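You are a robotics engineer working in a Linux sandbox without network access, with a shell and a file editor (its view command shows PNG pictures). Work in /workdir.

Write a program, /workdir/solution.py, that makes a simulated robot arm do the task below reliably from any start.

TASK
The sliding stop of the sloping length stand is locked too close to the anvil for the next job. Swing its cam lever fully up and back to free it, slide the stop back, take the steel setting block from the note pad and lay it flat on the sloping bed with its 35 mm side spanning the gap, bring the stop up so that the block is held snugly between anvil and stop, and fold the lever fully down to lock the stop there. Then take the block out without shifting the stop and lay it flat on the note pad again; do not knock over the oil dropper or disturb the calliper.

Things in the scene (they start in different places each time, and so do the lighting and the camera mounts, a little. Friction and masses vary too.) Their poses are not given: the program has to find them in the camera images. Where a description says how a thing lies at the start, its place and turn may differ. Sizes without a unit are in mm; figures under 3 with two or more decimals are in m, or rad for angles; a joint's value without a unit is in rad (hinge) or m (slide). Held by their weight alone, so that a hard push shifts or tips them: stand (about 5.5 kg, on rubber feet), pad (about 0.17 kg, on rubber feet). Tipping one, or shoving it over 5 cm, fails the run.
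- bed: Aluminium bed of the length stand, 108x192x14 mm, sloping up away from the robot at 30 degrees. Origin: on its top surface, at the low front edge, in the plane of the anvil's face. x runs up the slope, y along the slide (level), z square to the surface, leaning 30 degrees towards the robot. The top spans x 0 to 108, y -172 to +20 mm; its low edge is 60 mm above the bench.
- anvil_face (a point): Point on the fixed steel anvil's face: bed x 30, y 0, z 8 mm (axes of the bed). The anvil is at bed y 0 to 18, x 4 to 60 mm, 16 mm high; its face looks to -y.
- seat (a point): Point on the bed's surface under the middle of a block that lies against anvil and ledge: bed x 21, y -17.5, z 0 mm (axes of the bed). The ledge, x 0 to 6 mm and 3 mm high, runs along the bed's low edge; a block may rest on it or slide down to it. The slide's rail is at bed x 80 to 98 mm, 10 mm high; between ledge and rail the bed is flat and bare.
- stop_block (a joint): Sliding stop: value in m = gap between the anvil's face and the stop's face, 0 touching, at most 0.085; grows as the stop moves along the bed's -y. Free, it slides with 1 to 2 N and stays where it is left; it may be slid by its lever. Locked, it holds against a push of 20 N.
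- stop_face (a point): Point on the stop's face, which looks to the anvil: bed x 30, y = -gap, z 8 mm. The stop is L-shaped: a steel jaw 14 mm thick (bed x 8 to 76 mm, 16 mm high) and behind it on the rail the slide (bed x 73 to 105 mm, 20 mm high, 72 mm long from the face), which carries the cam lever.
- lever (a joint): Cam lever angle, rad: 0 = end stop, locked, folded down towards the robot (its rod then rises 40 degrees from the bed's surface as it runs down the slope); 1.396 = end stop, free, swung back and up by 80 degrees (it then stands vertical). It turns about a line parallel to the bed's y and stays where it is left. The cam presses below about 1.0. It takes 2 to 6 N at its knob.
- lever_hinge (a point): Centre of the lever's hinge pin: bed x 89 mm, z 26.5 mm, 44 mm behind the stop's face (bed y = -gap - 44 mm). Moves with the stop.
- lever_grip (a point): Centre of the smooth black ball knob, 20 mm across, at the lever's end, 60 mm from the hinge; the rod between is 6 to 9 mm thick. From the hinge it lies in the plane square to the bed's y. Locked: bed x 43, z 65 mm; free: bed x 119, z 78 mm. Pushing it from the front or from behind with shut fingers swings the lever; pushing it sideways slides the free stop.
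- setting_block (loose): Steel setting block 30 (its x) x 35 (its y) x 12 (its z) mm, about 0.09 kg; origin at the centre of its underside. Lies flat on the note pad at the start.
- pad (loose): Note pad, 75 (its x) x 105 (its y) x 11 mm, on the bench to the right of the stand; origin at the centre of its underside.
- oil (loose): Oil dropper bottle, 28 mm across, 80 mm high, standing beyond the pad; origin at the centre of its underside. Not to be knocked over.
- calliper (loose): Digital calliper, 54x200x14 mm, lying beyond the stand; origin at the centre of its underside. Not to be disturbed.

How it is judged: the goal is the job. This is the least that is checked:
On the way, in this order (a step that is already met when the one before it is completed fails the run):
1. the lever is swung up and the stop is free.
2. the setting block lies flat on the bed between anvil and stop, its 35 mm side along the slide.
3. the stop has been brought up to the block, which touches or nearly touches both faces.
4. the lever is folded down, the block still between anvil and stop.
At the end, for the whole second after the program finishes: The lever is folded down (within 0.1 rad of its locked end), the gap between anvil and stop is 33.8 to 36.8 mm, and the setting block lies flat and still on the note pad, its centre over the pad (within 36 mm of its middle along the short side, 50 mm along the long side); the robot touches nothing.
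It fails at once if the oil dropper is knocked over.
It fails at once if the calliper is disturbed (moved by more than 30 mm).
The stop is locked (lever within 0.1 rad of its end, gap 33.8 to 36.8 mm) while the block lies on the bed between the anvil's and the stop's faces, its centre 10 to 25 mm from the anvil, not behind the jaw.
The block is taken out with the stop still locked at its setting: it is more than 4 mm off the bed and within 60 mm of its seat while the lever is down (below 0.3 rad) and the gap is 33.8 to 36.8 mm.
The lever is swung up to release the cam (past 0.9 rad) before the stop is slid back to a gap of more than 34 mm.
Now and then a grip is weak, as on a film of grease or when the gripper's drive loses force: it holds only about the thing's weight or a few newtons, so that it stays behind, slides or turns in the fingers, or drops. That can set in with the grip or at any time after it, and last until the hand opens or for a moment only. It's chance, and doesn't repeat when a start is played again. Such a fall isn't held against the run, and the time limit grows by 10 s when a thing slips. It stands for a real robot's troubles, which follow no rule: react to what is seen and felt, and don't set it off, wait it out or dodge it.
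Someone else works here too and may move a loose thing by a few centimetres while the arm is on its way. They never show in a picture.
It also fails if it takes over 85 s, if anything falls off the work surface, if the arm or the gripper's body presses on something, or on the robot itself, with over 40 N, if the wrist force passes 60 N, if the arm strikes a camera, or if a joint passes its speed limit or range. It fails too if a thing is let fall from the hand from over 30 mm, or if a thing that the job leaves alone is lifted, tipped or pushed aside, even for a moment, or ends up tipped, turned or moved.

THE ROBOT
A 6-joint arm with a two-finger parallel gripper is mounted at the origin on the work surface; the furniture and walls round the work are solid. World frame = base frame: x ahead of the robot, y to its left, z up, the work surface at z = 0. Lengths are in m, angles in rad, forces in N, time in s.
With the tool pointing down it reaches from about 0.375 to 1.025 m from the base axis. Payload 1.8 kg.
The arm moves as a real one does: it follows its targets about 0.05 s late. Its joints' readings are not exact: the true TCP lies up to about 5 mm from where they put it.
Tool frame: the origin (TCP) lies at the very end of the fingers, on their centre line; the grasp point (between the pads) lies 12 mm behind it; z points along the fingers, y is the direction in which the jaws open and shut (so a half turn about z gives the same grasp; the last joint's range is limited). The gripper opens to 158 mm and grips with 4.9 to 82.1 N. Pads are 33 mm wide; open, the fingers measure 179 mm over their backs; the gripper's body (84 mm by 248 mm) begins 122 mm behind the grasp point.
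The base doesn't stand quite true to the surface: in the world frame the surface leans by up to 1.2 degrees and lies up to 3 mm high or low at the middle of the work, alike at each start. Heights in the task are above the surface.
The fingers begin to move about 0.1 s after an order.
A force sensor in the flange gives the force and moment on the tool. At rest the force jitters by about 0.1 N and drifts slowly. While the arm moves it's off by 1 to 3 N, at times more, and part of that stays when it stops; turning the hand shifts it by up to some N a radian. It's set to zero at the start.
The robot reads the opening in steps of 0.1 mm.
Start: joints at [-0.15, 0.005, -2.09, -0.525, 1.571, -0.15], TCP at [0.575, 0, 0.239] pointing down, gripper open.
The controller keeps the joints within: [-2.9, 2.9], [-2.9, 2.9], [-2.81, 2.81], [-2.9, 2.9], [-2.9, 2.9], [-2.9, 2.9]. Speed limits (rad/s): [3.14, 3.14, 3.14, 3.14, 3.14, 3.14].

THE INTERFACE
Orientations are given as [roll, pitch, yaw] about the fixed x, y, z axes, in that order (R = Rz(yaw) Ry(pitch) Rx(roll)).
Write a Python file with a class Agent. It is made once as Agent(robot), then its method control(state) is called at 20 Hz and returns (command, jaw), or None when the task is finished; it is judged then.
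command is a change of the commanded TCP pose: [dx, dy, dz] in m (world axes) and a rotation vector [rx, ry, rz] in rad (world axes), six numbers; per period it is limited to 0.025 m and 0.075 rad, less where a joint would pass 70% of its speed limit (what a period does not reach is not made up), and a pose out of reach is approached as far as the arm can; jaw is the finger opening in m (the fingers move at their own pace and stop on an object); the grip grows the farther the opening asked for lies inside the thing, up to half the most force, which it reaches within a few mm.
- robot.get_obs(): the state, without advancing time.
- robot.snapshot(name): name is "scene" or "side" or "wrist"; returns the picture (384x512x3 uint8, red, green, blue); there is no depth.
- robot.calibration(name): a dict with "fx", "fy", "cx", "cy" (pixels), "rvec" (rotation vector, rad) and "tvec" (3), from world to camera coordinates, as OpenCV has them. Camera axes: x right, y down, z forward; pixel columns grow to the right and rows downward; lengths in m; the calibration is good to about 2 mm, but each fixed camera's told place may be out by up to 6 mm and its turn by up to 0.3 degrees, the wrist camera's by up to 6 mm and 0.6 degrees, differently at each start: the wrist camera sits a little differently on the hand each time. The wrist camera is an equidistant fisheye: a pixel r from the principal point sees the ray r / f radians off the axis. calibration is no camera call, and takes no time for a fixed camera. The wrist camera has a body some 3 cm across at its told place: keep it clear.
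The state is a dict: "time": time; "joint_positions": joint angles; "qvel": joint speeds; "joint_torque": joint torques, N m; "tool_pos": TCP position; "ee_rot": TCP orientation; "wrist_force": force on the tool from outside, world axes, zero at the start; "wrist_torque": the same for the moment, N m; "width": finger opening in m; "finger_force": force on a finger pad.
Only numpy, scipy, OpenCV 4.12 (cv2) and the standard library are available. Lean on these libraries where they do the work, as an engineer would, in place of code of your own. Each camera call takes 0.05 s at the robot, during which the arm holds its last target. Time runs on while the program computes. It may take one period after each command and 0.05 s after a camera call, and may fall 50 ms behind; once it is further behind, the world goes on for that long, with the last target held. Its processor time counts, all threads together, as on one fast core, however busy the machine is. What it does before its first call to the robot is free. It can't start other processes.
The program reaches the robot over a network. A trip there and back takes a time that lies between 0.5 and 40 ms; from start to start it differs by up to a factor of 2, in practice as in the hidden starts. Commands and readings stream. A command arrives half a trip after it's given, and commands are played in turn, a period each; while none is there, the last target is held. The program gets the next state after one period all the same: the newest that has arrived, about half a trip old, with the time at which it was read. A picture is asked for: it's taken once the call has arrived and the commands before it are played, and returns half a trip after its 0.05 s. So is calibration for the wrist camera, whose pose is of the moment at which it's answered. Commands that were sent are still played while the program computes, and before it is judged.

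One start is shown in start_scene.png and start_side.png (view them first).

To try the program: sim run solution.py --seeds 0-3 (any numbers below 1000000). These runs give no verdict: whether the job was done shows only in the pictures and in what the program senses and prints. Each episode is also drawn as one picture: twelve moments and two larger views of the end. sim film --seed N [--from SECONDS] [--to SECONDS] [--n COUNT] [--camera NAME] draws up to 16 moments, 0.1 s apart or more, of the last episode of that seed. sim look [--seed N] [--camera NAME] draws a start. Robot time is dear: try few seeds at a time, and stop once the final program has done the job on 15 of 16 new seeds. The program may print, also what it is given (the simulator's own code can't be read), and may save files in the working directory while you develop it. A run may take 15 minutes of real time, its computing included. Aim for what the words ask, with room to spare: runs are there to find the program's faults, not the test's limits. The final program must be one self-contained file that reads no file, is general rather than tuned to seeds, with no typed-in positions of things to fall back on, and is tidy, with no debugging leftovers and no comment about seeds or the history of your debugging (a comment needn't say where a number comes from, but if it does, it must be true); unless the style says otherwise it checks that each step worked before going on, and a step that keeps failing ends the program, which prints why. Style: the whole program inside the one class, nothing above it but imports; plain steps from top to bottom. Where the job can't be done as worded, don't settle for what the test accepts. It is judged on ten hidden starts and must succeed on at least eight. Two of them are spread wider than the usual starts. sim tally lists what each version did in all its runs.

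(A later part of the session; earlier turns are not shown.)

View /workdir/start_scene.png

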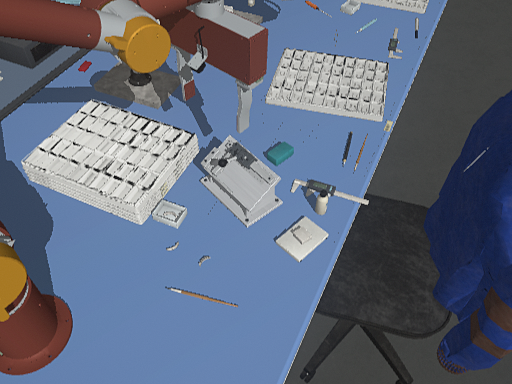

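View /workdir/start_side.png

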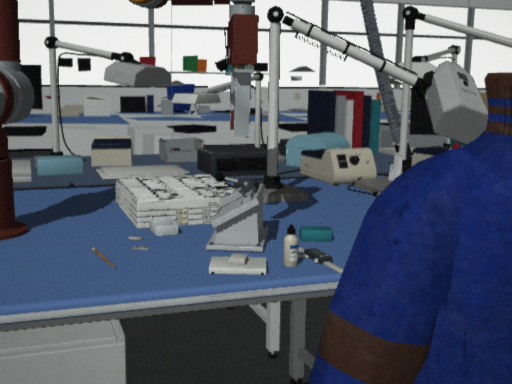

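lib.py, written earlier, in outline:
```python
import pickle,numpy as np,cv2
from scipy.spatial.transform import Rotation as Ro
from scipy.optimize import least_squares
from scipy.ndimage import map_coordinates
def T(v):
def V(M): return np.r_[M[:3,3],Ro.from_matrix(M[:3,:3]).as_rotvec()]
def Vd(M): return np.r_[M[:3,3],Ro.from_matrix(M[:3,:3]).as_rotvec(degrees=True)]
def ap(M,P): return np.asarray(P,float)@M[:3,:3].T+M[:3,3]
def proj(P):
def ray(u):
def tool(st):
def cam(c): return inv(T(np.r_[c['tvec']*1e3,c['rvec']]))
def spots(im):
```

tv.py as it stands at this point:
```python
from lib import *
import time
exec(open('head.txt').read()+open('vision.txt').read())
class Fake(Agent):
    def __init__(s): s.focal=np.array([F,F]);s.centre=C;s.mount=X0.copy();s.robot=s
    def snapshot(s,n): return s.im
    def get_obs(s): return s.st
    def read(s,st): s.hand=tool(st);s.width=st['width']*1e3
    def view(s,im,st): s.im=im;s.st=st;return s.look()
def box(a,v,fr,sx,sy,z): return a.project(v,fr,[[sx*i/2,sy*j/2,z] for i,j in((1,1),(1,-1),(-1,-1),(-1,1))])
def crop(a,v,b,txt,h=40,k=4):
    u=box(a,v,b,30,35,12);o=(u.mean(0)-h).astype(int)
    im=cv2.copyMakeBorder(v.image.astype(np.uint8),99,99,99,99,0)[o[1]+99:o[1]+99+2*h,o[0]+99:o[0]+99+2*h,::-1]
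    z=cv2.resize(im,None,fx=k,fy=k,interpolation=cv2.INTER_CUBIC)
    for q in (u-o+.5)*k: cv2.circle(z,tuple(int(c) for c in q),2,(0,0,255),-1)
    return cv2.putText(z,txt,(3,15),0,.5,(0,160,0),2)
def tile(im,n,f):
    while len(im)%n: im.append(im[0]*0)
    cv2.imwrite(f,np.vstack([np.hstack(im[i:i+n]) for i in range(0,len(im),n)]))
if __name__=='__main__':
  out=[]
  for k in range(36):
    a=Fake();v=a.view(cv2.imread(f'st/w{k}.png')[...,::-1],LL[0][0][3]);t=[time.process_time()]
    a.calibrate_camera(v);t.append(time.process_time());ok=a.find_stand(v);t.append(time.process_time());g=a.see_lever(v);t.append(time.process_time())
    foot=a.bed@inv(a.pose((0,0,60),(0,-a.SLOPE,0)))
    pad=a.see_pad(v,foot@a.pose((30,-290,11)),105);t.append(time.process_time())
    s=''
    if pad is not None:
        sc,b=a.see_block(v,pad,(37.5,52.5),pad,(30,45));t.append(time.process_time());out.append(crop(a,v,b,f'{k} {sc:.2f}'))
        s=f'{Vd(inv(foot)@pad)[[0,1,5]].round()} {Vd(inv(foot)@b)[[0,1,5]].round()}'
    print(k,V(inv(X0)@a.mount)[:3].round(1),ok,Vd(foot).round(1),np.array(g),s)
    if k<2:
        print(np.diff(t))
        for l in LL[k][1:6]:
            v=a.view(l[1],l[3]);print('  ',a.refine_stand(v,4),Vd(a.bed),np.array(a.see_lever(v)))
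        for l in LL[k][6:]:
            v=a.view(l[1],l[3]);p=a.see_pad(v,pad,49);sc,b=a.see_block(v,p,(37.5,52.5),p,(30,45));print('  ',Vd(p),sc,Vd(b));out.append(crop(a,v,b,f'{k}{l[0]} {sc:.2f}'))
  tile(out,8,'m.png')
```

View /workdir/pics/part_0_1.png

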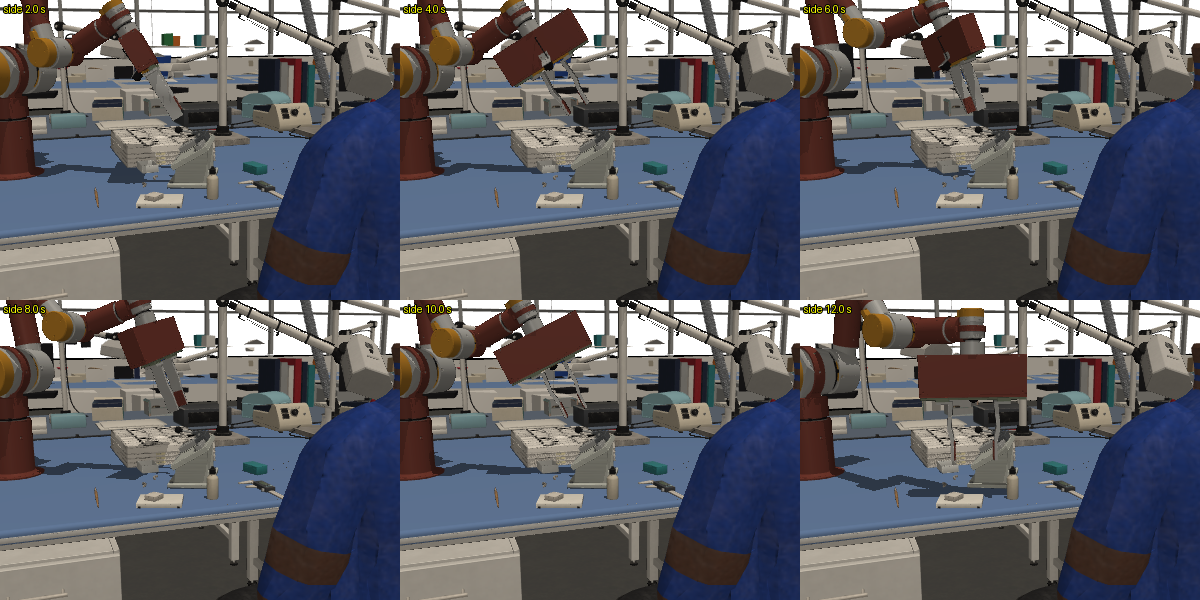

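```bash
cd /workdir; cat > main.txt <<'E'
    LEAN = np.radians(35)  # sideways lean of the hand when it reaches into the closed gap

    def __init__(self, robot):
        cv2.setNumThreads(1)
        self.robot = robot
        told = robot.calibration("wrist")
        self.read(robot.get_obs())
        self.focal, self.centre = np.array([told["fx"], told["fy"]]), np.array([told["cx"], told["cy"]])
        self.mount = inv(self.pose(1000 * np.ravel(told["tvec"]), np.ravel(told["rvec"])) @ self.hand)
        self.target, self.jaw = self.hand, self.width
        self.bed = self.pad = self.grip = self.gap = self.angle = None
        self.steps = self.run()

    def control(self, state):
        self.read(state)
        try:
            return next(self.steps, None)
        except RuntimeError as reason:
            print(f"Stopped: {reason}.")
            return None

    def read(self, state):
        self.hand = self.pose(1000 * np.asarray(state["tool_pos"]),
                              Rotation.from_euler("xyz", state["ee_rot"]).as_rotvec())
        self.force = np.array(state["wrist_force"])
        self.width = 1000 * state["width"]
        self.squeeze = state["finger_force"]

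    # ---------------------------------------------------------------- the job

    def run(self):
        yield from self.insist(self.survey)
        yield from self.insist(self.open_stop)
        yield from self.insist(self.load_block)
        yield from self.insist(self.set_stop)
        yield from self.insist(self.return_block)
        print("Done: the stop is locked at the block's length and the block is back on the pad.")

    def insist(self, step):
        """Repeat a step until it reports no trouble, four times at most."""
        for _ in range(4):
            trouble = yield from step()
            if not trouble:
                return
            print(f"{step.__name__}: {trouble}.")
        raise RuntimeError(f"{step.__name__} keeps failing, {trouble}")

    def survey(self):
        """Calibrate the wrist camera and find the stand and the pad."""
        self.calibrate_camera(self.look())
        yield from self.move(self.pose((-70, -30, 0)) @ self.target, tolerance=None)
        view = self.look()
        if not self.find_stand(view):
            return "the stand is not to be seen"
        self.gap, self.angle = self.see_lever(view)
        self.pad = self.see_pad(view, self.foot() @ self.pose((40, -310, self.PAD[2])), 147)
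        if self.pad is None:
            return "the pad is not to be seen"

    def open_stop(self):
        """Swing the lever fully up and slide the stop back."""
        trouble = yield from self.hold_knob()
        if trouble:
            return trouble
        if (yield from self.swing_lever(self.FREE)):
            yield from self.slide_stop(self.OPEN_GAP, 40)
        yield from self.leave_knob()
        if self.angle < self.FREE - 0.15:
            return "the lever is not up"
        if self.gap < self.OPEN_GAP - 3:
            return "the stop has not slid back"

    def load_block(self):
        """Take the block and lay it on the bed against the ledge."""
        seat = self.pose((24, -self.gap / 2, 0))
        lean = next((lean for lean in np.linspace(0, self.LEAN, 8) if self.joints(
            self.bed @ seat @ self.pose((6, 0, 20)) @ self.grip_pose(lean))[2] > -2.78), self.LEAN)
        self.jaw = 54
        high = self.pose((0, 0, self.target[2, 3] - self.pad[2, 3] - 110))
        spot = self.downward(self.pad[:3, 3] + [-10, 0, 110], -np.pi / 4)
        yield from self.move(high @ spot, spot, tolerance=None)
        view = self.look()
        self.pad = self.see_pad(view, self.pad, 56)
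        score, block = self.see_block(view, self.pad, (37.5, 52.5), self.pad, (30, 45))
        trouble = yield from self.pick_up(block, lean)
        if trouble:
            return trouble
        hover = self.bed @ seat @ self.pose((6, 0, 20)) @ self.grip
        yield from self.move(self.pose((0, 0, 25)) @ self.target, *self.detour(self.target)[::-1], hover)
        self.refine_stand(self.look(), 4)
        yield from self.move(self.bed @ seat @ self.pose((0, 0, 4)) @ self.grip, speed=50)
        yield from self.touch(-self.bed[:3, 2], 8, back=0.5)
        yield from self.touch(-self.bed[:3, 0], 6, back=0.3)
        yield from self.open_fingers(42)
        yield from self.move(hover, speed=100, tolerance=None)

    def set_stop(self):
        """Bring the stop up to the block and fold the lever fully down."""
        trouble = yield from self.hold_knob()
        if trouble:
            return trouble
        yield from self.slide_stop(38.5, 20)
        yield from self.slide_stop(31, 6)
        yield from self.swing_lever(0)
        yield from self.leave_knob()
        if self.angle > 0.15:
            return "the lever is not down"

    def return_block(self):
        """Lift the block out of the gap and lay it on the pad."""
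        self.grip, self.jaw = self.grip_pose(self.LEAN), 50
        seat = self.pose((21.7, -17.5, 0))
        hover = self.bed @ seat @ self.pose((6, 0, 20)) @ self.grip
        yield from self.move(self.foot() @ self.pose((0, -10, 175)) @ self.grip, hover)
        self.refine_stand(self.look(), 4)
        yield from self.move(self.bed @ seat @ self.grip, speed=40)
        yield from self.touch(-self.bed[:3, 2], 8, back=self.TIP_HEIGHT)
        yield from self.close_fingers(30)
        yield from self.move(self.pose(20 * self.bed[:3, 2] + 6 * self.bed[:3, 0]) @ self.target, speed=30,
                             tolerance=None)
        ways = []
        for turn in np.arange(0, 2 * np.pi, np.pi / 8):
            above = self.pad @ self.pose((0, 0, 25), (0, 0, turn)) @ self.grip
            ways.append([*self.detour(above), above])
        yield from self.move(*min(ways, key=self.cost))
        self.look()
        yield from self.move(self.pose((0, 0, -21)) @ self.target, speed=50)
        yield from self.touch(-self.pad[:3, 2], 10, back=0)
        yield from self.open_fingers(50)
        yield from self.move(self.pose((0, 0, 50)) @ self.target)
        self.look()

    # ---------------------------------------------------------------- working the lever

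    def at_knob(self, gap, angle, clear=0.0):
        """The hand's pose with the knob between its pads, or drawn back from there."""
        return (self.bed @ self.downward(self.knob(gap, angle), 0, -np.radians(18))
                @ self.pose((0, 0, 14 - clear)))

    def hold_knob(self):
        self.jaw = 50
        above = self.at_knob(self.gap, self.angle, 45)
        rise = self.target[:3, 3] + [0, 0, max(above[2, 3] - self.target[2, 3], 0)]
        way = [self.pose(rise - above[:3, 3]) @ above, above]
        if self.grip is not None:
            way.insert(0, self.foot() @ self.pose((0, -20, 125)) @ self.grip)
            self.grip = None
        yield from self.move(*way, tolerance=None)
        self.inspect_stand()
        yield from self.move(self.at_knob(self.gap, self.angle), speed=120)
        yield from self.close_fingers(20)
        if abs(self.width - 20) > 2:
            yield from self.leave_knob()
            return "the knob is not between the fingers"

    def leave_knob(self):
        yield from self.open_fingers(60)
        yield from self.move(self.target @ self.pose((0, 0, -45)), tolerance=None)
        self.inspect_stand()

    def inspect_stand(self):
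        view = self.look()
        self.refine_stand(view, 4)
        self.gap, angle = self.see_lever(view)
        self.angle = 0.0 if angle < 0.12 else self.FREE if angle > self.FREE - 0.05 else angle
        return view

    def swing_lever(self, end):
        """Lead the knob along its arc, yielding across it; tell whether the end stop was felt."""
        sense = 1 if end else -1
        rest, give = self.force, self.target[:3, 3] - self.at_knob(self.gap, self.angle)[:3, 3]
        pace = 0.0
        while sense * (end - self.angle) > -0.15 and self.width > 17:
            left = sense * (end - self.angle)
            along = sense * self.bed[:3, :3] @ (self.knob(0, self.angle + 0.01) - self.knob(0, self.angle)) / 0.6
            push = self.force - rest
            if -push @ along > (12 if left < 0.1 else 25):
                yield self.command(self.pose(-0.5 * along) @ self.target)
                return left < 0.1
            give = give + self.yielding(push - (push @ along) * along)
            pace = min(pace + 0.01, 0.05, max(0.008, 0.25 * left))
            self.angle += sense * pace
            yield self.command(self.pose(give) @ self.at_knob(self.gap, self.angle))
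        return False

    def slide_stop(self, gap, speed):
        """Slide the free stop by its knob towards a gap; tell whether it ran against something."""
        rest, sense = self.force, np.sign(gap - self.gap)
        along = -sense * self.bed[:3, 1]
        while sense * (gap - self.gap) > 0:
            if (rest - self.force) @ along > 8:
                return True
            self.gap += sense * speed / 20
            yield self.command(self.pose(along * speed / 20) @ self.target)
        yield from self.wait(3)
        return False

    # ---------------------------------------------------------------- handling the block

    def pick_up(self, block, lean):
        ways = [(block @ self.pose(turn=(0, 0, turn)), self.grip_pose(lean, flip))
                for turn in (0, np.pi) for flip in (0, np.pi)]

        def cost(way):
            hand = way[0] @ way[1]
            return self.cost([hand, *self.detour(hand, way[1])[::-1]])

        block, self.grip = min(ways, key=cost)
        yield from self.move(block @ self.pose((0, 0, 25)) @ self.grip)
        score, seen = self.see_block(self.look(), self.pad, (37.5, 52.5), block, (6, 6))
        block[:3, 3] = seen[:3, 3]
        yield from self.move(block @ self.grip, speed=50)
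        yield from self.touch(-block[:3, 2], 10, back=self.TIP_HEIGHT)
        self.look()
        yield from self.close_fingers(30)
        if abs(self.width - 30) > 1.5:
            raise RuntimeError("width")

    def detour(self, hand, grip=None):
        """Hand poses that carry the block round the front of the stand, from the seat to a hand pose."""
        grip = self.grip if grip is None else grip
        block = inv(self.foot()) @ hand @ inv(grip)
        block[[0, 2], 3] = min(block[0, 3], -40), 100
        return [self.foot() @ self.pose((-65, -20, 110)) @ grip, self.foot() @ block @ grip]

    def foot(self):
        """The bed's frame without its slope, lowered to the bench."""
        return self.bed @ inv(self.pose((0, 0, 60), (0, -self.SLOPE, 0)))

    # ---------------------------------------------------------------- moving

    def command(self, goal):
        shift, turn = self.difference(self.target, goal)
        self.target = goal
        return np.r_[shift / 1000, turn], self.jaw / 1000

    def wait(self, periods):
        for _ in range(periods):
            yield self.command(self.target)

    def path(self, goals, speed):
        """Hand poses, a period apart, through the goals within the limits of speed."""
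        poses = [self.target]
        for goal in goals:
            start, shares = poses[-1], np.linspace(0, 1, 9)
            shift, turn = self.difference(start, goal)
            angles = np.unwrap([self.joints(pose) for pose in self.between(start, goal, shares)], axis=0)
            least = max(norm(shift) / speed, norm(turn) / 1.35, 0.01) / 8
            times = np.r_[0, np.maximum(abs(np.diff(angles, axis=0)).max(axis=1) / 1.8, least).cumsum()]
            moments = np.linspace(0, times[-1], int(times[-1] * 20) + 2)[1:]
            poses += list(self.between(start, goal, np.interp(moments, times, shares)))
        return np.array(poses)

    def cost(self, goals):
        """Periods that a way takes, plus penalties for nearing a joint's limit or the stand."""
        poses = self.path(goals, 300)
        angles = np.unwrap([self.joints(pose) for pose in [*poses[::4], poses[-1]]], axis=0)
        excess = (abs(angles) - [2.8, 2.8, 2.78, 2.87, 2.8, 2.8]).clip(0).sum()
        body = np.mgrid[-55:56:55, -124:125:31, -134:-133].reshape(3, -1).T
        points = np.vstack([self.apply(pose, body) for pose in inv(self.foot()) @ poses[::-2]])
        nearness = 0
        for low, high in (((-10, -172, 0), (108, 20, 118)), ((-5, -125, 0), (85, -35, 150)),
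                          ((54, -105, 0), (74, -69, 198))):
            nearness += (20 - norm(points - np.clip(points, low, high), axis=1)).clip(0).max()
        return len(poses) + 2000 * excess + 10 * nearness

    def move(self, *goals, speed=300, tolerance=0.4):
        """Move smoothly through the goals and come to rest, within a tolerance if one is given."""
        poses = np.pad(self.path(goals, speed), ((4, 5), (0, 0), (0, 0)), mode="edge")
        for first in range(len(poses) - 5):
            mean = poses[first:first + 6].mean(axis=0)
            yield self.command(self.pose(mean[:3, 3], Rotation.from_matrix(mean[:3, :3]).as_rotvec()))
        yield from self.wait(3)
        for _ in range(12 if tolerance else 0):
            shift, turn = self.difference(self.hand, self.target)
            if norm(shift) < tolerance:
                break
            yield 0.3 * np.r_[shift / 1000, turn], self.jaw / 1000

    def touch(self, direction, distance, back):
        """Creep until something is felt, then stand back from it; tell whether anything was felt."""
        rest = self.force
        for _ in range(int(distance / 0.4)):
            if (rest - self.force) @ direction > 3:
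                lag = (self.hand - self.target)[:3, 3] @ direction
                yield self.command(self.pose((lag - back) * direction) @ self.target)
                yield from self.wait(4)
                return True
            yield self.command(self.pose(0.4 * direction) @ self.target)
        return False

    def close_fingers(self, size):
        """Close on a thing of a known size, letting the hand centre itself on it."""
        rest, across = self.force, self.target[:3, 1]
        self.jaw = size + 6
        for _ in range(20):
            if self.width < size + 9:
                break
            yield from self.wait(1)
        for self.jaw in np.r_[np.arange(size + 5, size - 3, -1), [size - 10] * 5]:
            yield self.command(self.pose(self.yielding(((self.force - rest) @ across) * across)) @ self.target)

    def open_fingers(self, width):
        self.jaw, held = width, self.width
        for _ in range(20):
            if self.width > min(held + 8, width - 2):
                break
            yield from self.wait(1)

    @staticmethod
    def yielding(force):
        """The shift in one period with which the hand gives way to a force."""
        return force / (norm(force) + 1e-9) * np.clip(0.02 * (norm(force) - 2), 0, 0.4)

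    @staticmethod
    def difference(start, goal):
        return (goal - start)[:3, 3], Rotation.from_matrix(goal[:3, :3] @ start[:3, :3].T).as_rotvec()

    def between(self, start, goal, shares):
        shift, turn = self.difference(start, goal)
        poses = np.tile(start, (len(shares), 1, 1))
        poses[:, :3, :3] = Rotation.from_rotvec(np.outer(shares, turn)).as_matrix() @ start[:3, :3]
        poses[:, :3, 3] += np.outer(shares, shift)
        return poses
E
cat head.txt main.txt vision.txt kin.txt > solution.py
cat > dbg_tail.txt <<'E'

import pickle, os, functools, inspect, time
np.set_printoptions(suppress=True,precision=2,linewidth=170)
Base=Agent
def _f(x):
    if isinstance(x,np.ndarray) and x.shape==(4,4): return str(np.r_[x[:3,3],Rotation.from_matrix(x[:3,:3]).as_euler('xyz',degrees=True)].round(1))
    if isinstance(x,tuple): return ' '.join(_f(y) for y in x)
    if isinstance(x,SimpleNamespace): return ''
    if isinstance(x,(float,np.floating)): return '%.2f'%x
    return str(x)
class Agent(Base):
    def __init__(s,r):
        s.L=[];s.V=[];s.E=[];s.ph=[''];Base.__init__(s,r)
    def read(s,st): Base.read(s,st);s.t=st['time'];s.q=st['joint_positions']
    def look(s):
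        v=Base.look(s);s.V.append(dict(t=s.t,ph='/'.join(s.ph),im=v.image.astype(np.uint8),hand=v.hand,width=v.width,mount=s.mount,bed=s.bed,pad=s.pad,grip=s.grip));s.save();return v
    def save(s):
        with open('d/cur.pkl','ab') as f: pickle.dump((s.L,s.V,s.E),f)
        s.L=[];s.V=[];s.E=[]
    def control(s,st):
        try: c=Base.control(s,st)
        except Exception: s.save();raise
        s.L.append((s.t,s.ph[-1],s.hand,s.target,s.force,s.width,s.squeeze,s.jaw,s.q,s.gap,s.angle,st['wrist_torque']))
        if c is None or len(s.L)>4: s.save()
        return c
def _wrap(n):
    f=getattr(Base,n)
    def note(s,t,r): s.ph.pop();s.E.append('%5.1f-%5.1f %s%s -> %s'%(t,s.t,' '*len(s.ph),n,_f(r))+(' | '+_f(s.bed) if n=='refine_stand' else ' | w=%.1f sq=%.0f'%(s.width,s.squeeze) if n=='close_fingers' else ' | gap %.1f ang %.2f'%(s.gap,s.angle) if n in('swing_lever','slide_stop') else ' | '+_f(inv(s.bed if s.hand[2,3]>55 else s.pad)@s.hand@inv(s.grip)) if n=='touch' and s.grip is not None else ''))
    if inspect.isgeneratorfunction(f):
        @functools.wraps(f)
        def g(s,*a,**k):
            t=s.t;s.ph.append(n);r=yield from f(s,*a,**k);note(s,t,r);return r
    else:
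        @functools.wraps(f)
        def g(s,*a,**k):
            t=s.t;s.ph.append(n);r=f(s,*a,**k);note(s,t,r);return r
    setattr(Agent,n,g)
for _n,_g in list(vars(Base).items()):
    if (inspect.isgeneratorfunction(_g) and _n not in('run','insist','wait')) or _n.startswith('see_') or _n in('refine_stand',): _wrap(_n)
E
cat > go.sh <<'E'
#!/bin/bash
cat solution.py dbg_tail.txt $EXTRA > dbg.py
for s in "$@"; do rm -f d/cur.pkl; sim run dbg.py --seeds $s; mv d/cur.pkl d/r$s.pkl; done
E
cat > lg.py <<'E'
from lib import *
import sys
def load(s):
    L,V_,E=[],[],[]
    with open(f'd/r{s}.pkl','rb') as f:
        while True:
            try: a,b,c=pickle.load(f)
            except EOFError: break
            L+=a;V_+=b;E+=c
    return L,V_,E
if __name__=='__main__':
    L,W,E=load(sys.argv[1])
    if len(sys.argv)==2:
        print('\n'.join(E));q=np.array([l[8] for l in L]);print(q.min(0),q.max(0))
        im=[cv2.putText(v['im'][...,::-1].copy(),'%d %.1f %s'%(i,v['t'],v['ph']),(5,375),0,.5,(0,255,255),1) for i,v in enumerate(W)]
        while len(im)%4: im.append(im[0]*0)
        cv2.imwrite('m.png',np.vstack([np.hstack(im[i:i+4]) for i in range(0,len(im),4)]))
    else:
        B=W[-1]['bed'];r=list(map(float,sys.argv[2:]))
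        for l in L:
            if any(a<=l[0]<=b for a,b in zip(r[::2],r[1::2])):
                R=B[:3,:3] if l[2][2,3]>55 else np.eye(3)
                print('%.2f %-8s'%(l[0],l[1][:8]),((l[2]-B)[:3,3]@R).round(1),'e',((l[2]-l[3])[:3,3]@R).round(1),'F',(l[4]@R).round(1),'w%.1f s%.0f j%.0f g%.1f a%.2f'%(l[5],l[6],l[7],l[9] or 0,l[10] or 0))
E
chmod +x go.sh; time ./go.sh 0; python3 lg.py 0
```

View /workdir/m.png

```text
seed 0: stopped at 13.33 s: the force at the wrist passed 60 N (13.33 s, 1.04 s of it while the program computed)
  peaks (forces smoothed over 0.04 s; joint_speed as a share of its limit): {'wrist_N': 60.2, 'joint_speed': 0.46}
seed 0 drawn, picture: /workdir/pics/film_4_0.png
1 run
  0.1-  0.8   move -> None
  0.9-  0.9   refine_stand -> True | [494.6  18.7  66.4   1.5 -30.8  -2.3]
  0.9-  0.9   see_lever -> 19.00 -0.10
  0.9-  0.9   see_pad -> [ 510.9 -290.9   10.7    1.     1.2  -81.8]
  0.0-  0.9  survey -> None
  0.9-  2.0    move -> None
  2.1-  2.1    refine_stand -> True | [493.5  17.1  66.3   1.9 -30.1  -2.5]
  2.1-  2.1    see_lever -> 18.00 -0.10
  2.1-  3.4    move -> None
  3.4-  4.3    close_fingers -> None | w=18.2 sq=41
  0.9-  4.3   hold_knob -> None
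  4.3-  7.0   swing_lever -> True | gap 18.0 ang 1.52
  7.0-  7.9   slide_stop -> False | gap 48.0 ang 1.52
  7.9-  8.1    open_fingers -> None
  8.1-  8.6    move -> None
  8.7-  8.7    refine_stand -> True | [495.   18.7  65.4   1.6 -30.9  -2.6]
  8.7-  8.7    see_lever -> 49.00 1.42
  7.9-  8.7   leave_knob -> None
  0.9-  8.7  open_stop -> None
  8.7- 10.2   move -> None
 10.3- 10.3   see_pad -> [ 513.6 -295.6   10.6    1.     1.2  -81.8]
 10.3- 10.3   see_block -> 0.36 [ 492.3 -293.9   10.3    0.2   -1.5   50.2]
 10.3- 12.1    move -> None
 12.2- 12.2    see_block -> 0.10 [ 487.  -289.    10.3    1.1   -1.1   13.7]
[-0.71 -0.21 -2.57 -1.25  1.57 -0.31] [-0.15  0.44 -2.09 -0.51  1.66  0.11]

real	0m23.575s
user	0m0.036s
sys	0m0.030s
```

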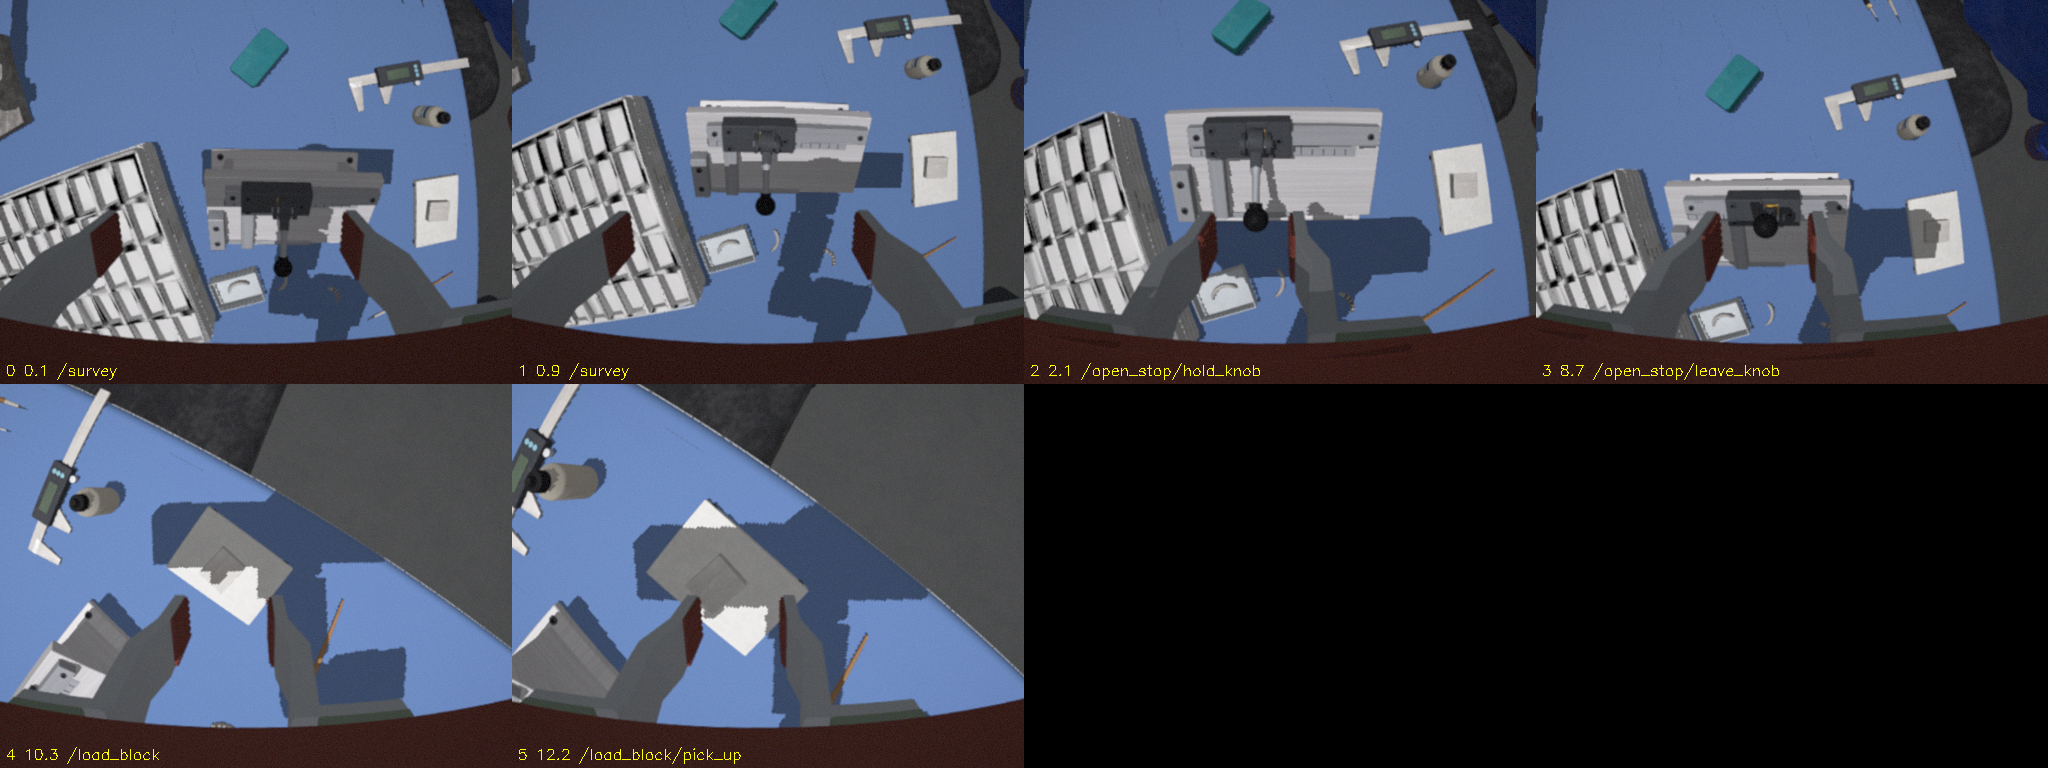

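```bash
cd /workdir; python3 lg.py 0 2.5 8.2 11.5 13.4
```

```text
2.53 move     [ 44.2 -66.7  62. ] e [ 4.8 -2.9  6.9] F [-1.  -0.2  0.9] w50.0 s0 j50 g18.0 a0.00
2.58 move     [ 42.7 -66.8  57.9] e [ 3.7 -3.   4.6] F [ 0.5  0.5 -0.5] w50.0 s0 j50 g18.0 a0.00
2.63 move     [ 41.9 -67.2  55. ] e [ 3.2 -3.3  2.6] F [ 0.4 -0.1 -0.4] w50.0 s0 j50 g18.0 a0.00
2.68 move     [ 41.4 -67.4  53.1] e [ 2.8 -3.5  0.8] F [-0.2 -0.4 -0.3] w50.0 s0 j50 g18.0 a0.00
2.73 move     [ 41.1 -67.   52.1] e [ 2.4 -3.1 -0.2] F [-0.3 -0.1 -0.7] w50.0 s0 j50 g18.0 a0.00
2.78 move     [ 41.1 -66.5  52.1] e [ 2.4 -2.6 -0.2] F [-0.4  0.  -0.6] w50.0 s0 j50 g18.0 a0.00
2.83 move     [ 41.6 -66.   52.3] e [ 2.9 -2.1 -0.1] F [0.7 0.2 0.8] w50.0 s0 j50 g18.0 a0.00
2.88 move     [ 41.4 -65.8  52.2] e [ 2.7 -1.9 -0.2] F [ 0.3 -0.7  0.1] w50.0 s0 j50 g18.0 a0.00
2.93 move     [ 41.  -64.9  52.1] e [ 2.4 -1.  -0.2] F [ 0.9  0.2 -0. ] w50.0 s0 j50 g18.0 a0.00
2.98 move     [ 40.5 -63.9  52. ] e [ 1.9  0.  -0.3] F [0.5 0.7 0.2] w50.0 s0 j50 g18.0 a0.00
3.03 move     [ 39.9 -63.5  52. ] e [ 1.2  0.4 -0.3] F [ 0.5 -0.1 -0.4] w50.0 s0 j50 g18.0 a0.00
3.08 move     [ 39.3 -63.   52.2] e [ 0.6  0.9 -0.2] F [ 1.   0.6 -0.6] w50.0 s0 j50 g18.0 a0.00
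3.13 move     [ 38.6 -62.9  52.3] e [-0.1  1.  -0. ] F [ 0.3 -0.4 -0.5] w50.0 s0 j50 g18.0 a0.00
3.18 move     [ 38.1 -62.8  52.4] e [-0.6  1.1  0.1] F [ 0.2 -0.7 -0.4] w50.0 s0 j50 g18.0 a0.00
3.23 move     [ 38.  -62.6  52.5] e [-0.7  1.3  0.2] F [ 0.3 -0.3 -0.2] w50.0 s0 j50 g18.0 a0.00
3.28 move     [ 38.  -62.8  52.6] e [-0.7  1.1  0.2] F [ 0.5 -0.4  0.5] w50.0 s0 j50 g18.0 a0.00
3.33 move     [ 38.  -62.7  52.6] e [-0.7  1.2  0.2] F [ 0.6 -0.1  0.2] w50.0 s0 j50 g18.0 a0.00
3.38 move     [ 37.9 -62.7  52.6] e [-0.8  1.2  0.2] F [ 0.2 -0.3  0.2] w50.0 s0 j50 g18.0 a0.00
3.43 close_fi [ 37.9 -62.9  52.6] e [-0.7  1.   0.2] F [ 0.1 -0.3  0.3] w50.0 s0 j26 g18.0 a0.00
3.48 close_fi [ 37.9 -63.1  52.6] e [-0.8  0.8  0.3] F [0.1 0.  0.8] w50.0 s0 j26 g18.0 a0.00
3.53 close_fi [ 37.8 -63.1  52.6] e [-0.9  0.8  0.2] F [-0.   0.6  0.5] w50.0 s0 j26 g18.0 a0.00
3.58 close_fi [ 37.8 -63.2  52.6] e [-0.9  0.7  0.2] F [-0.1  0.   0.7] w45.1 s0 j26 g18.0 a0.00
3.63 close_fi [ 37.9 -63.2  52.6] e [-0.8  0.7  0.3] F [-0.4  0.   0.3] w34.3 s0 j26 g18.0 a0.00
3.68 close_fi [ 37.8 -63.2  52.6] e [-0.8  0.7  0.3] F [-0.1  0.3  0.4] w29.0 s0 j25 g18.0 a0.00
3.73 close_fi [ 37.8 -63.3  52.6] e [-0.9  0.6  0.3] F [-0.3  0.2  0.1] w27.0 s0 j24 g18.0 a0.00
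3.78 close_fi [ 37.8 -63.3  52.6] e [-0.8  0.6  0.3] F [-0.2 -0.2  0.3] w26.3 s0 j23 g18.0 a0.00
3.83 close_fi [ 37.8 -63.3  52.6] e [-0.8  0.6  0.3] F [-0.2  0.1  0.4] w25.5 s0 j22 g18.0 a0.00
3.88 close_fi [ 37.8 -63.6  52.6] e [-0.9  0.3  0.3] F [-0.1 -0.2  0.2] w24.6 s0 j21 g18.0 a0.00
3.93 close_fi [ 37.8 -63.9  52.6] e [-0.9 -0.   0.3] F [-0.5  0.3  0.1] w23.6 s0 j20 g18.0 a0.00
3.98 close_fi [ 37.8 -64.1  52.7] e [-0.9 -0.2  0.3] F [-0.1  0.4  0.6] w22.7 s0 j19 g18.0 a0.00
4.03 close_fi [ 37.8 -64.4  52.7] e [-0.9 -0.5  0.3] F [-0.2  0.8  0.7] w21.7 s0 j18 g18.0 a0.00
4.08 close_fi [ 37.7 -64.5  52.7] e [-0.9 -0.6  0.3] F [-0.3  0.6  0.5] w20.6 s0 j10 g18.0 a0.00
4.13 close_fi [ 37.8 -64.1  52.6] e [-0.9 -0.2  0.3] F [0.4 1.1 0.8] w19.6 s1 j10 g18.0 a0.00
4.18 close_fi [ 37.8 -64.2  52.6] e [-0.9 -0.3  0.3] F [-0.2  1.5  0.8] w18.8 s18 j10 g18.0 a0.00
4.23 close_fi [ 37.8 -64.2  52.6] e [-0.9 -0.3  0.3] F [0.1 1.7 0.8] w18.2 s41 j10 g18.0 a0.00
4.28 close_fi [ 37.7 -64.2  52.6] e [-1.  -0.3  0.3] F [0.  2.  0.9] w18.2 s41 j10 g18.0 a0.00
4.33 swing_le [ 37.8 -64.2  52.6] e [-1.3 -0.3 -0.2] F [-0.5  2.3  1.5] w18.2 s41 j10 g18.0 a0.01
4.38 swing_le [ 37.8 -64.2  52.6] e [-2.1 -0.3 -1.1] F [-1.4  2.4  1.9] w18.2 s41 j10 g18.0 a0.03
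4.43 swing_le [ 37.8 -64.3  52.6] e [-3.3 -0.4 -2.4] F [-2.7  3.4  3. ] w18.2 s41 j10 g18.0 a0.06
4.48 swing_le [ 37.9 -64.3  52.7] e [-5.  -0.4 -4. ] F [-2.4  3.1 -2. ] w18.2 s41 j10 g18.0 a0.10
4.53 swing_le [ 38.5 -64.2  53.5] e [-6.6 -0.3 -5.1] F [-1.4  2.3 -8.3] w18.2 s41 j10 g18.0 a0.15
4.58 swing_le [ 39.9 -64.3  55.1] e [-7.5 -0.3 -5.4] F [-2.1  2.6 -6.1] w18.2 s41 j10 g18.0 a0.20
4.63 swing_le [ 41.8 -64.3  57. ] e [-8.1 -0.4 -5.2] F [-3.5  3.7 -5.6] w18.2 s41 j10 g18.0 a0.25
4.68 swing_le [ 44.4 -64.4  59.2] e [-8.  -0.4 -4.6] F [-4.   3.5 -6.6] w18.2 s41 j10 g18.0 a0.30
4.73 swing_le [ 47.1 -64.4  61.3] e [-7.9 -0.5 -4. ] F [-4.6  4.6 -4.5] w18.2 s41 j10 g18.0 a0.35
4.78 swing_le [ 49.6 -64.5  63.1] e [-8.1 -0.6 -3.7] F [-6.2  5.9 -1.7] w18.2 s41 j10 g18.0 a0.40
4.83 swing_le [ 52.6 -64.5  64.8] e [-7.9 -0.7 -3.2] F [-5.6  6.6 -4.6] w18.2 s41 j10 g18.0 a0.45
4.88 swing_le [ 55.1 -64.6  66.2] e [-8.1 -0.8 -2.9] F [-5.7  7.4 -0.9] w18.2 s41 j10 g18.0 a0.50
4.93 swing_le [ 57.5 -64.6  67.4] e [-8.5 -0.9 -2.6] F [-6.9  9.3 -1.3] w18.2 s41 j10 g18.0 a0.55
4.98 swing_le [ 60.3 -64.6  68.6] e [-8.7 -1.  -2.3] F [-6.2  8.1 -0.4] w18.2 s41 j10 g18.0 a0.60
5.03 swing_le [ 62.8 -64.5  69.5] e [-9.  -1.  -2.1] F [-6.4  8.6  2.7] w18.2 s41 j10 g18.0 a0.65
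5.08 swing_le [ 65.9 -64.6  70.5] e [-8.8 -1.1 -1.7] F [-7.4  9.   1.5] w18.2 s41 j10 g18.0 a0.70
5.13 swing_le [ 68.7 -64.5  71.2] e [-9.1 -1.1 -1.4] F [-8.2  8.3  2.9] w18.2 s41 j10 g18.0 a0.75
5.18 swing_le [ 71.8 -64.5  71.9] e [-8.9 -1.2 -1.1] F [-7.7  8.   5.4] w18.2 s41 j10 g18.0 a0.80
5.23 swing_le [ 75.1 -64.4  72.4] e [-8.7 -1.3 -0.7] F [-6.6  8.9  5.4] w18.2 s41 j10 g18.0 a0.85
5.28 swing_le [ 78.4 -64.4  72.9] e [-8.4 -1.3 -0.2] F [-6.2  8.5  2.7] w18.2 s41 j10 g18.0 a0.90
5.33 swing_le [ 81.8 -64.3  73.3] e [-7.9 -1.3  0.5] F [-6.   8.2 -2.7] w18.2 s41 j10 g18.0 a0.95
5.38 swing_le [ 85.1 -65.   73.8] e [-7.6 -2.   1.6] F [ -3.4   6.6 -11.3] w18.2 s41 j10 g18.0 a1.00
5.43 swing_le [ 87.9 -66.7  74.1] e [-7.7 -3.8  2.6] F [ -4.8   2.4 -11.3] w18.2 s41 j10 g18.0 a1.05
5.48 swing_le [ 91.3 -67.2  74.1] e [-7.2 -4.3  3.3] F [-5.4  3.5 -7. ] w18.2 s41 j10 g18.0 a1.10
5.53 swing_le [ 95.4 -67.8  73.8] e [-5.9 -4.9  3.9] F [-4.5  2.6 -4.2] w18.2 s41 j10 g18.0 a1.15
5.58 swing_le [ 99.4 -69.1  73.2] e [-4.8 -6.2  4.4] F [-4.7  0.7 -1.6] w18.2 s41 j10 g18.0 a1.20
5.63 swing_le [103.3 -69.3  72.5] e [-3.7 -6.3  4.7] F [-4.4  0.9  0.5] w18.2 s41 j10 g18.0 a1.25
5.68 swing_le [106.8 -69.1  71.5] e [-2.2 -6.2  4.6] F [-3.2 -0.4  2.4] w18.2 s41 j10 g18.0 a1.29
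5.73 swing_le [110.1 -69.1  70.4] e [-0.4 -6.1  4.1] F [-1.3 -0.9  4.3] w18.2 s41 j10 g18.0 a1.31
5.78 swing_le [112.7 -69.   69.4] e [ 1.1 -6.   3.6] F [-1.6 -1.2  5.1] w18.2 s41 j10 g18.0 a1.33
5.83 swing_le [114.5 -68.8  68.6] e [ 2.  -5.7  3.2] F [-1.3 -1.1  6.1] w18.2 s41 j10 g18.0 a1.35
5.88 swing_le [115.7 -68.3  67.9] e [ 2.6 -5.2  2.9] F [ 0.1 -1.6  7.8] w18.2 s41 j10 g18.0 a1.36
5.93 swing_le [116.6 -67.7  67.4] e [ 3.  -4.6  2.6] F [ 0.1 -1.1  8.1] w18.2 s41 j10 g18.0 a1.37
5.98 swing_le [117.3 -67.6  67.1] e [ 3.3 -4.4  2.4] F [-0.1 -1.1  8.5] w18.2 s41 j10 g18.0 a1.38
6.03 swing_le [117.7 -67.6  66.9] e [ 3.2 -4.4  2.4] F [-0.3 -1.   7.8] w18.2 s41 j10 g18.0 a1.39
6.08 swing_le [118.1 -67.4  66.7] e [ 3.1 -4.2  2.4] F [-0.7 -0.5  7.3] w18.2 s41 j10 g18.0 a1.39
6.13 swing_le [118.4 -67.4  66.5] e [ 3.  -4.1  2.4] F [-1.  -1.   7.4] w18.2 s41 j10 g18.0 a1.40
6.18 swing_le [118.8 -67.4  66.3] e [ 3.  -4.1  2.4] F [-0.4 -0.9  7.5] w18.2 s41 j10 g18.0 a1.41
6.23 swing_le [119.2 -67.4  66.1] e [ 2.9 -4.   2.3] F [-0.5 -1.5  7.2] w18.2 s41 j10 g18.0 a1.42
6.28 swing_le [119.6 -67.4  65.9] e [ 2.9 -4.   2.3] F [-1. -1.  7.] w18.2 s41 j10 g18.0 a1.43
6.33 swing_le [120.  -67.4  65.7] e [ 2.8 -3.9  2.3] F [-0.4 -0.8  7. ] w18.2 s41 j10 g18.0 a1.43
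6.38 swing_le [120.4 -67.4  65.5] e [ 2.8 -3.9  2.3] F [-0.2 -0.9  6.9] w18.2 s41 j10 g18.0 a1.44
6.43 swing_le [120.8 -67.4  65.2] e [ 2.8 -3.8  2.3] F [-0.4 -1.   7.3] w18.2 s41 j10 g18.0 a1.45
6.48 swing_le [121.2 -67.4  65. ] e [ 2.7 -3.8  2.3] F [-0.5 -0.8  7.3] w18.2 s41 j10 g18.0 a1.46
6.53 swing_le [121.6 -67.4  64.7] e [ 2.7 -3.7  2.2] F [-0.5 -1.2  7.1] w18.2 s41 j10 g18.0 a1.47
6.58 swing_le [122.  -67.4  64.5] e [ 2.7 -3.7  2.2] F [-0.6 -0.6  7.1] w18.2 s41 j10 g18.0 a1.47
6.63 swing_le [122.4 -67.4  64.3] e [ 2.6 -3.7  2.2] F [-0.7 -0.5  7. ] w18.2 s41 j10 g18.0 a1.48
6.68 swing_le [122.7 -67.3  64. ] e [ 2.6 -3.6  2.2] F [-0.7 -0.2  7.5] w18.2 s41 j10 g18.0 a1.49
6.73 swing_le [123.  -67.4  63.8] e [ 2.4 -3.6  2.2] F [-1.7 -0.   9.9] w18.2 s41 j10 g18.0 a1.50
6.78 swing_le [123.3 -67.4  63.6] e [ 2.2 -3.6  2.2] F [-3.   0.1 12.2] w18.2 s41 j10 g18.0 a1.51
6.83 swing_le [123.5 -67.4  63.4] e [ 2.  -3.6  2.2] F [-4.1  0.5 14.3] w18.2 s41 j10 g18.0 a1.51
6.88 swing_le [123.8 -67.4  63.2] e [ 1.8 -3.5  2.2] F [-3.6  0.8 13.7] w18.2 s41 j10 g18.0 a1.52
6.93 swing_le [124.  -67.4  63. ] e [ 2.5 -3.6  1.7] F [-4.3  0.7 16.5] w18.2 s41 j10 g18.0 a1.52
6.98 slide_st [124.3 -67.5  62.8] e [ 2.7 -1.6  1.5] F [-4.4  0.8 15.5] w18.2 s41 j10 g20.0 a1.52
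7.03 slide_st [124.3 -67.5  62.8] e [2.7 0.4 1.6] F [-3.8 -0.1 13.8] w18.2 s41 j10 g22.0 a1.52
7.08 slide_st [124.3 -67.4  62.8] e [2.7 2.4 1.6] F [-3.8  0.8 13.8] w18.2 s41 j10 g24.0 a1.52
7.13 slide_st [124.4 -67.5  62.8] e [2.8 4.3 1.5] F [-3.3  1.6 13.6] w18.2 s41 j10 g26.0 a1.52
7.18 slide_st [124.5 -67.9  62.7] e [3.  6.  1.5] F [-3.3  3.2 13.7] w18.2 s41 j10 g28.0 a1.52
7.23 slide_st [124.5 -69.6  62.7] e [3.  6.3 1.5] F [-3.   3.  13.3] w18.2 s41 j10 g30.0 a1.52
7.28 slide_st [124.6 -71.8  62.7] e [3.  6.  1.5] F [-2.6  1.3 13.4] w18.2 s41 j10 g32.0 a1.52
7.33 slide_st [124.6 -73.6  62.7] e [3.  6.2 1.5] F [-3.5  1.3 14. ] w18.2 s41 j10 g34.0 a1.52
7.38 slide_st [124.7 -75.4  62.7] e [3.1 6.4 1.5] F [-2.8  1.7 14.4] w18.2 s41 j10 g36.0 a1.52
7.43 slide_st [124.7 -77.5  62.7] e [3.1 6.3 1.5] F [-3.   1.4 14.1] w18.2 s41 j10 g38.0 a1.52
7.48 slide_st [124.7 -79.6  62.7] e [3.2 6.3 1.5] F [-2.7  1.9 14.2] w18.2 s41 j10 g40.0 a1.52
7.53 slide_st [124.8 -81.6  62.7] e [3.2 6.3 1.5] F [-2.5  2.5 14.6] w18.2 s41 j10 g42.0 a1.52
7.58 slide_st [124.8 -83.6  62.7] e [3.2 6.3 1.5] F [-2.7  2.1 14.1] w18.2 s41 j10 g44.0 a1.52
7.63 slide_st [124.8 -85.7  62.6] e [3.2 6.2 1.5] F [-3.3  2.3 14.7] w18.2 s41 j10 g46.0 a1.52
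7.68 slide_st [124.9 -87.7  62.7] e [3.3 6.2 1.5] F [-3.4  2.1 15.3] w18.2 s41 j10 g48.0 a1.52
7.73 slide_st [124.9 -89.7  62.7] e [3.3 4.1 1.5] F [-3.3  2.7 14.8] w18.2 s41 j10 g48.0 a1.52
7.78 slide_st [124.9 -91.8  62.7] e [3.4 2.  1.5] F [-3.   2.2 14.4] w18.2 s41 j10 g48.0 a1.52
7.83 slide_st [124.9 -93.1  62.7] e [3.4 0.8 1.6] F [-2.8 -0.3 14.8] w18.2 s41 j10 g48.0 a1.52
7.88 open_fin [124.9 -93.   62.7] e [3.4 0.8 1.6] F [-2.5 -0.  13.8] w18.2 s41 j60 g48.0 a1.52
7.93 open_fin [124.9 -93.   62.7] e [3.4 0.8 1.6] F [-2.5  0.4 14.2] w18.2 s41 j60 g48.0 a1.52
7.98 open_fin [124.9 -93.   62.7] e [3.4 0.8 1.6] F [-2.5  0.1 13.6] w18.2 s41 j60 g48.0 a1.52
8.03 open_fin [125.1 -91.8  62.2] e [3.6 2.  1.1] F [ 1.3  0.4 -0. ] w23.1 s0 j60 g48.0 a1.52
8.08 move     [124.2 -91.2  61.7] e [ 1.8  2.7 -1.8] F [ 0.1  1.4 -0.3] w34.7 s0 j60 g48.0 a1.52
8.13 move     [123.7 -91.5  61.6] e [-0.3  2.4 -6.7] F [ 0.6  0.9 -0.1] w48.2 s0 j60 g48.0 a1.52
8.18 move     [122.4 -92.1  61.7] e [ -4.1   1.9 -13.6] F [ 1.6  0.2 -1. ] w55.9 s0 j60 g48.0 a1.52
11.53 move     [  -1.6 -313.2  -26.1] e [ 1.5  0.2 -0.2] F [ 5.  -2.5  1. ] w54.0 s0 j54 g49.0 a1.40
11.58 move     [  -2.9 -313.1  -26.9] e [ 0.2  0.2 -1. ] F [ 4.2 -1.8 -1. ] w54.0 s0 j54 g49.0 a1.40
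11.63 move     [  -3.6 -313.7  -27. ] e [-0.5 -0.4 -1.1] F [ 4.  -2.8  0.6] w54.0 s0 j54 g49.0 a1.40
11.68 move     [  -4.2 -314.2  -26.9] e [-1.1 -0.9 -1. ] F [ 4.5 -2.9  0.1] w54.0 s0 j54 g49.0 a1.40
11.73 move     [  -4.4 -314.2  -26.6] e [-1.3 -0.8 -0.7] F [ 4.8 -2.8 -0.5] w54.0 s0 j54 g49.0 a1.40
11.78 move     [  -3.9 -314.1  -25.9] e [-0.8 -0.8  0. ] F [ 5.1 -2.5 -0.4] w54.0 s0 j54 g49.0 a1.40
11.83 move     [  -3.4 -314.4  -25.1] e [-0.3 -1.1  0.8] F [ 4.7 -2.4 -0.4] w54.0 s0 j54 g49.0 a1.40
11.88 move     [  -3.3 -314.8  -24.8] e [-0.2 -1.5  1.2] F [ 4.7 -2.9 -0.3] w54.0 s0 j54 g49.0 a1.40
11.93 move     [  -3.4 -314.7  -24.9] e [-0.3 -1.3  1. ] F [ 5.3 -2.5 -0.4] w54.0 s0 j54 g49.0 a1.40
11.98 move     [  -3.4 -314.4  -25. ] e [-0.3 -1.1  0.9] F [ 4.9 -2.3 -0.8] w54.0 s0 j54 g49.0 a1.40
12.03 move     [  -3.4 -314.6  -24.9] e [-0.3 -1.3  1. ] F [ 4.7 -2.9 -0.9] w54.0 s0 j54 g49.0 a1.40
12.15 move     [  -3.4 -314.5  -25. ] e [-0.2 -1.3  1.3] F [ 4.9 -2.5 -0.8] w54.0 s0 j54 g49.0 a1.40
12.37 move     [  -2.9 -313.7  -25. ] e [ 0.4 -0.6  2.1] F [ 4.2 -1.9  0.2] w54.0 s0 j54 g49.0 a1.40
12.42 move     [  -2.6 -313.5  -24.9] e [ 0.9 -0.7  3.3] F [ 3.5 -2.4 -0.2] w54.0 s0 j54 g49.0 a1.40
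12.47 move     [  -2.4 -313.2  -24.8] e [ 1.5 -0.8  4.9] F [ 4.  -2.2  0.2] w54.0 s0 j54 g49.0 a1.40
12.52 move     [  -1.9 -313.   -25.3] e [ 2.4 -0.9  6.2] F [ 5.1 -2.3  0.4] w54.0 s0 j54 g49.0 a1.40
12.57 move     [  -2.1 -312.5  -27. ] e [ 2.5 -1.   6.8] F [ 4.8 -1.8  0.6] w54.0 s0 j54 g49.0 a1.40
12.62 move     [  -2.9 -311.8  -29.5] e [ 2.2 -0.8  6.6] F [ 4.  -2.6  0.6] w54.0 s0 j54 g49.0 a1.40
12.67 move     [  -3.6 -310.9  -32.3] e [ 1.9 -0.3  6.1] F [ 4.1 -2.9 -0.3] w54.0 s0 j54 g49.0 a1.40
12.72 move     [  -4.4 -310.   -35.2] e [1.6 0.  5.5] F [ 4.3 -2.4 -0.3] w54.0 s0 j54 g49.0 a1.40
12.77 move     [  -5.  -309.4  -37.9] e [1.4 0.2 5. ] F [ 4.6 -1.9  0. ] w54.0 s0 j54 g49.0 a1.40
12.82 move     [  -5.5 -308.8  -40.4] e [1.4 0.3 4.8] F [ 4.4 -2.6 -0.1] w54.0 s0 j54 g49.0 a1.40
12.87 move     [  -5.9 -308.3  -42.7] e [1.4 0.3 4.4] F [ 3.9 -3.2  0.6] w54.0 s1 j54 g49.0 a1.40
12.92 move     [  -5.3 -308.5  -43.7] e [ 2.2 -0.2  4.9] F [-4.1  1.4 17.3] w54.0 s9 j54 g49.0 a1.40
12.97 move     [  -4.9 -308.6  -44.3] e [ 2.8 -0.5  5.4] F [-10.4   5.1  31.5] w54.0 s15 j54 g49.0 a1.40
13.02 move     [  -4.6 -308.6  -44.7] e [ 3.3 -0.7  5.8] F [-15.1   8.3  40.4] w53.9 s20 j54 g49.0 a1.40
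13.07 move     [  -4.4 -308.7  -45. ] e [ 3.6 -0.8  5.9] F [-18.8  11.   47.8] w53.9 s24 j54 g49.0 a1.40
13.12 move     [  -4.3 -308.6  -45.1] e [ 3.7 -0.8  5.7] F [-21.2  12.1  51.4] w53.9 s25 j54 g49.0 a1.40
13.17 move     [  -4.3 -308.6  -45.2] e [ 3.7 -0.8  5.7] F [-22.   12.6  52.6] w53.9 s26 j54 g49.0 a1.40
13.22 move     [  -4.3 -308.6  -45.2] e [ 3.7 -0.8  5.7] F [-21.6  12.2  51.6] w53.9 s26 j54 g49.0 a1.40
13.27 move     [  -4.3 -308.6  -45.2] e [ 3.7 -0.8  5.7] F [-21.7  12.2  51.7] w53.9 s26 j54 g49.0 a1.40
```

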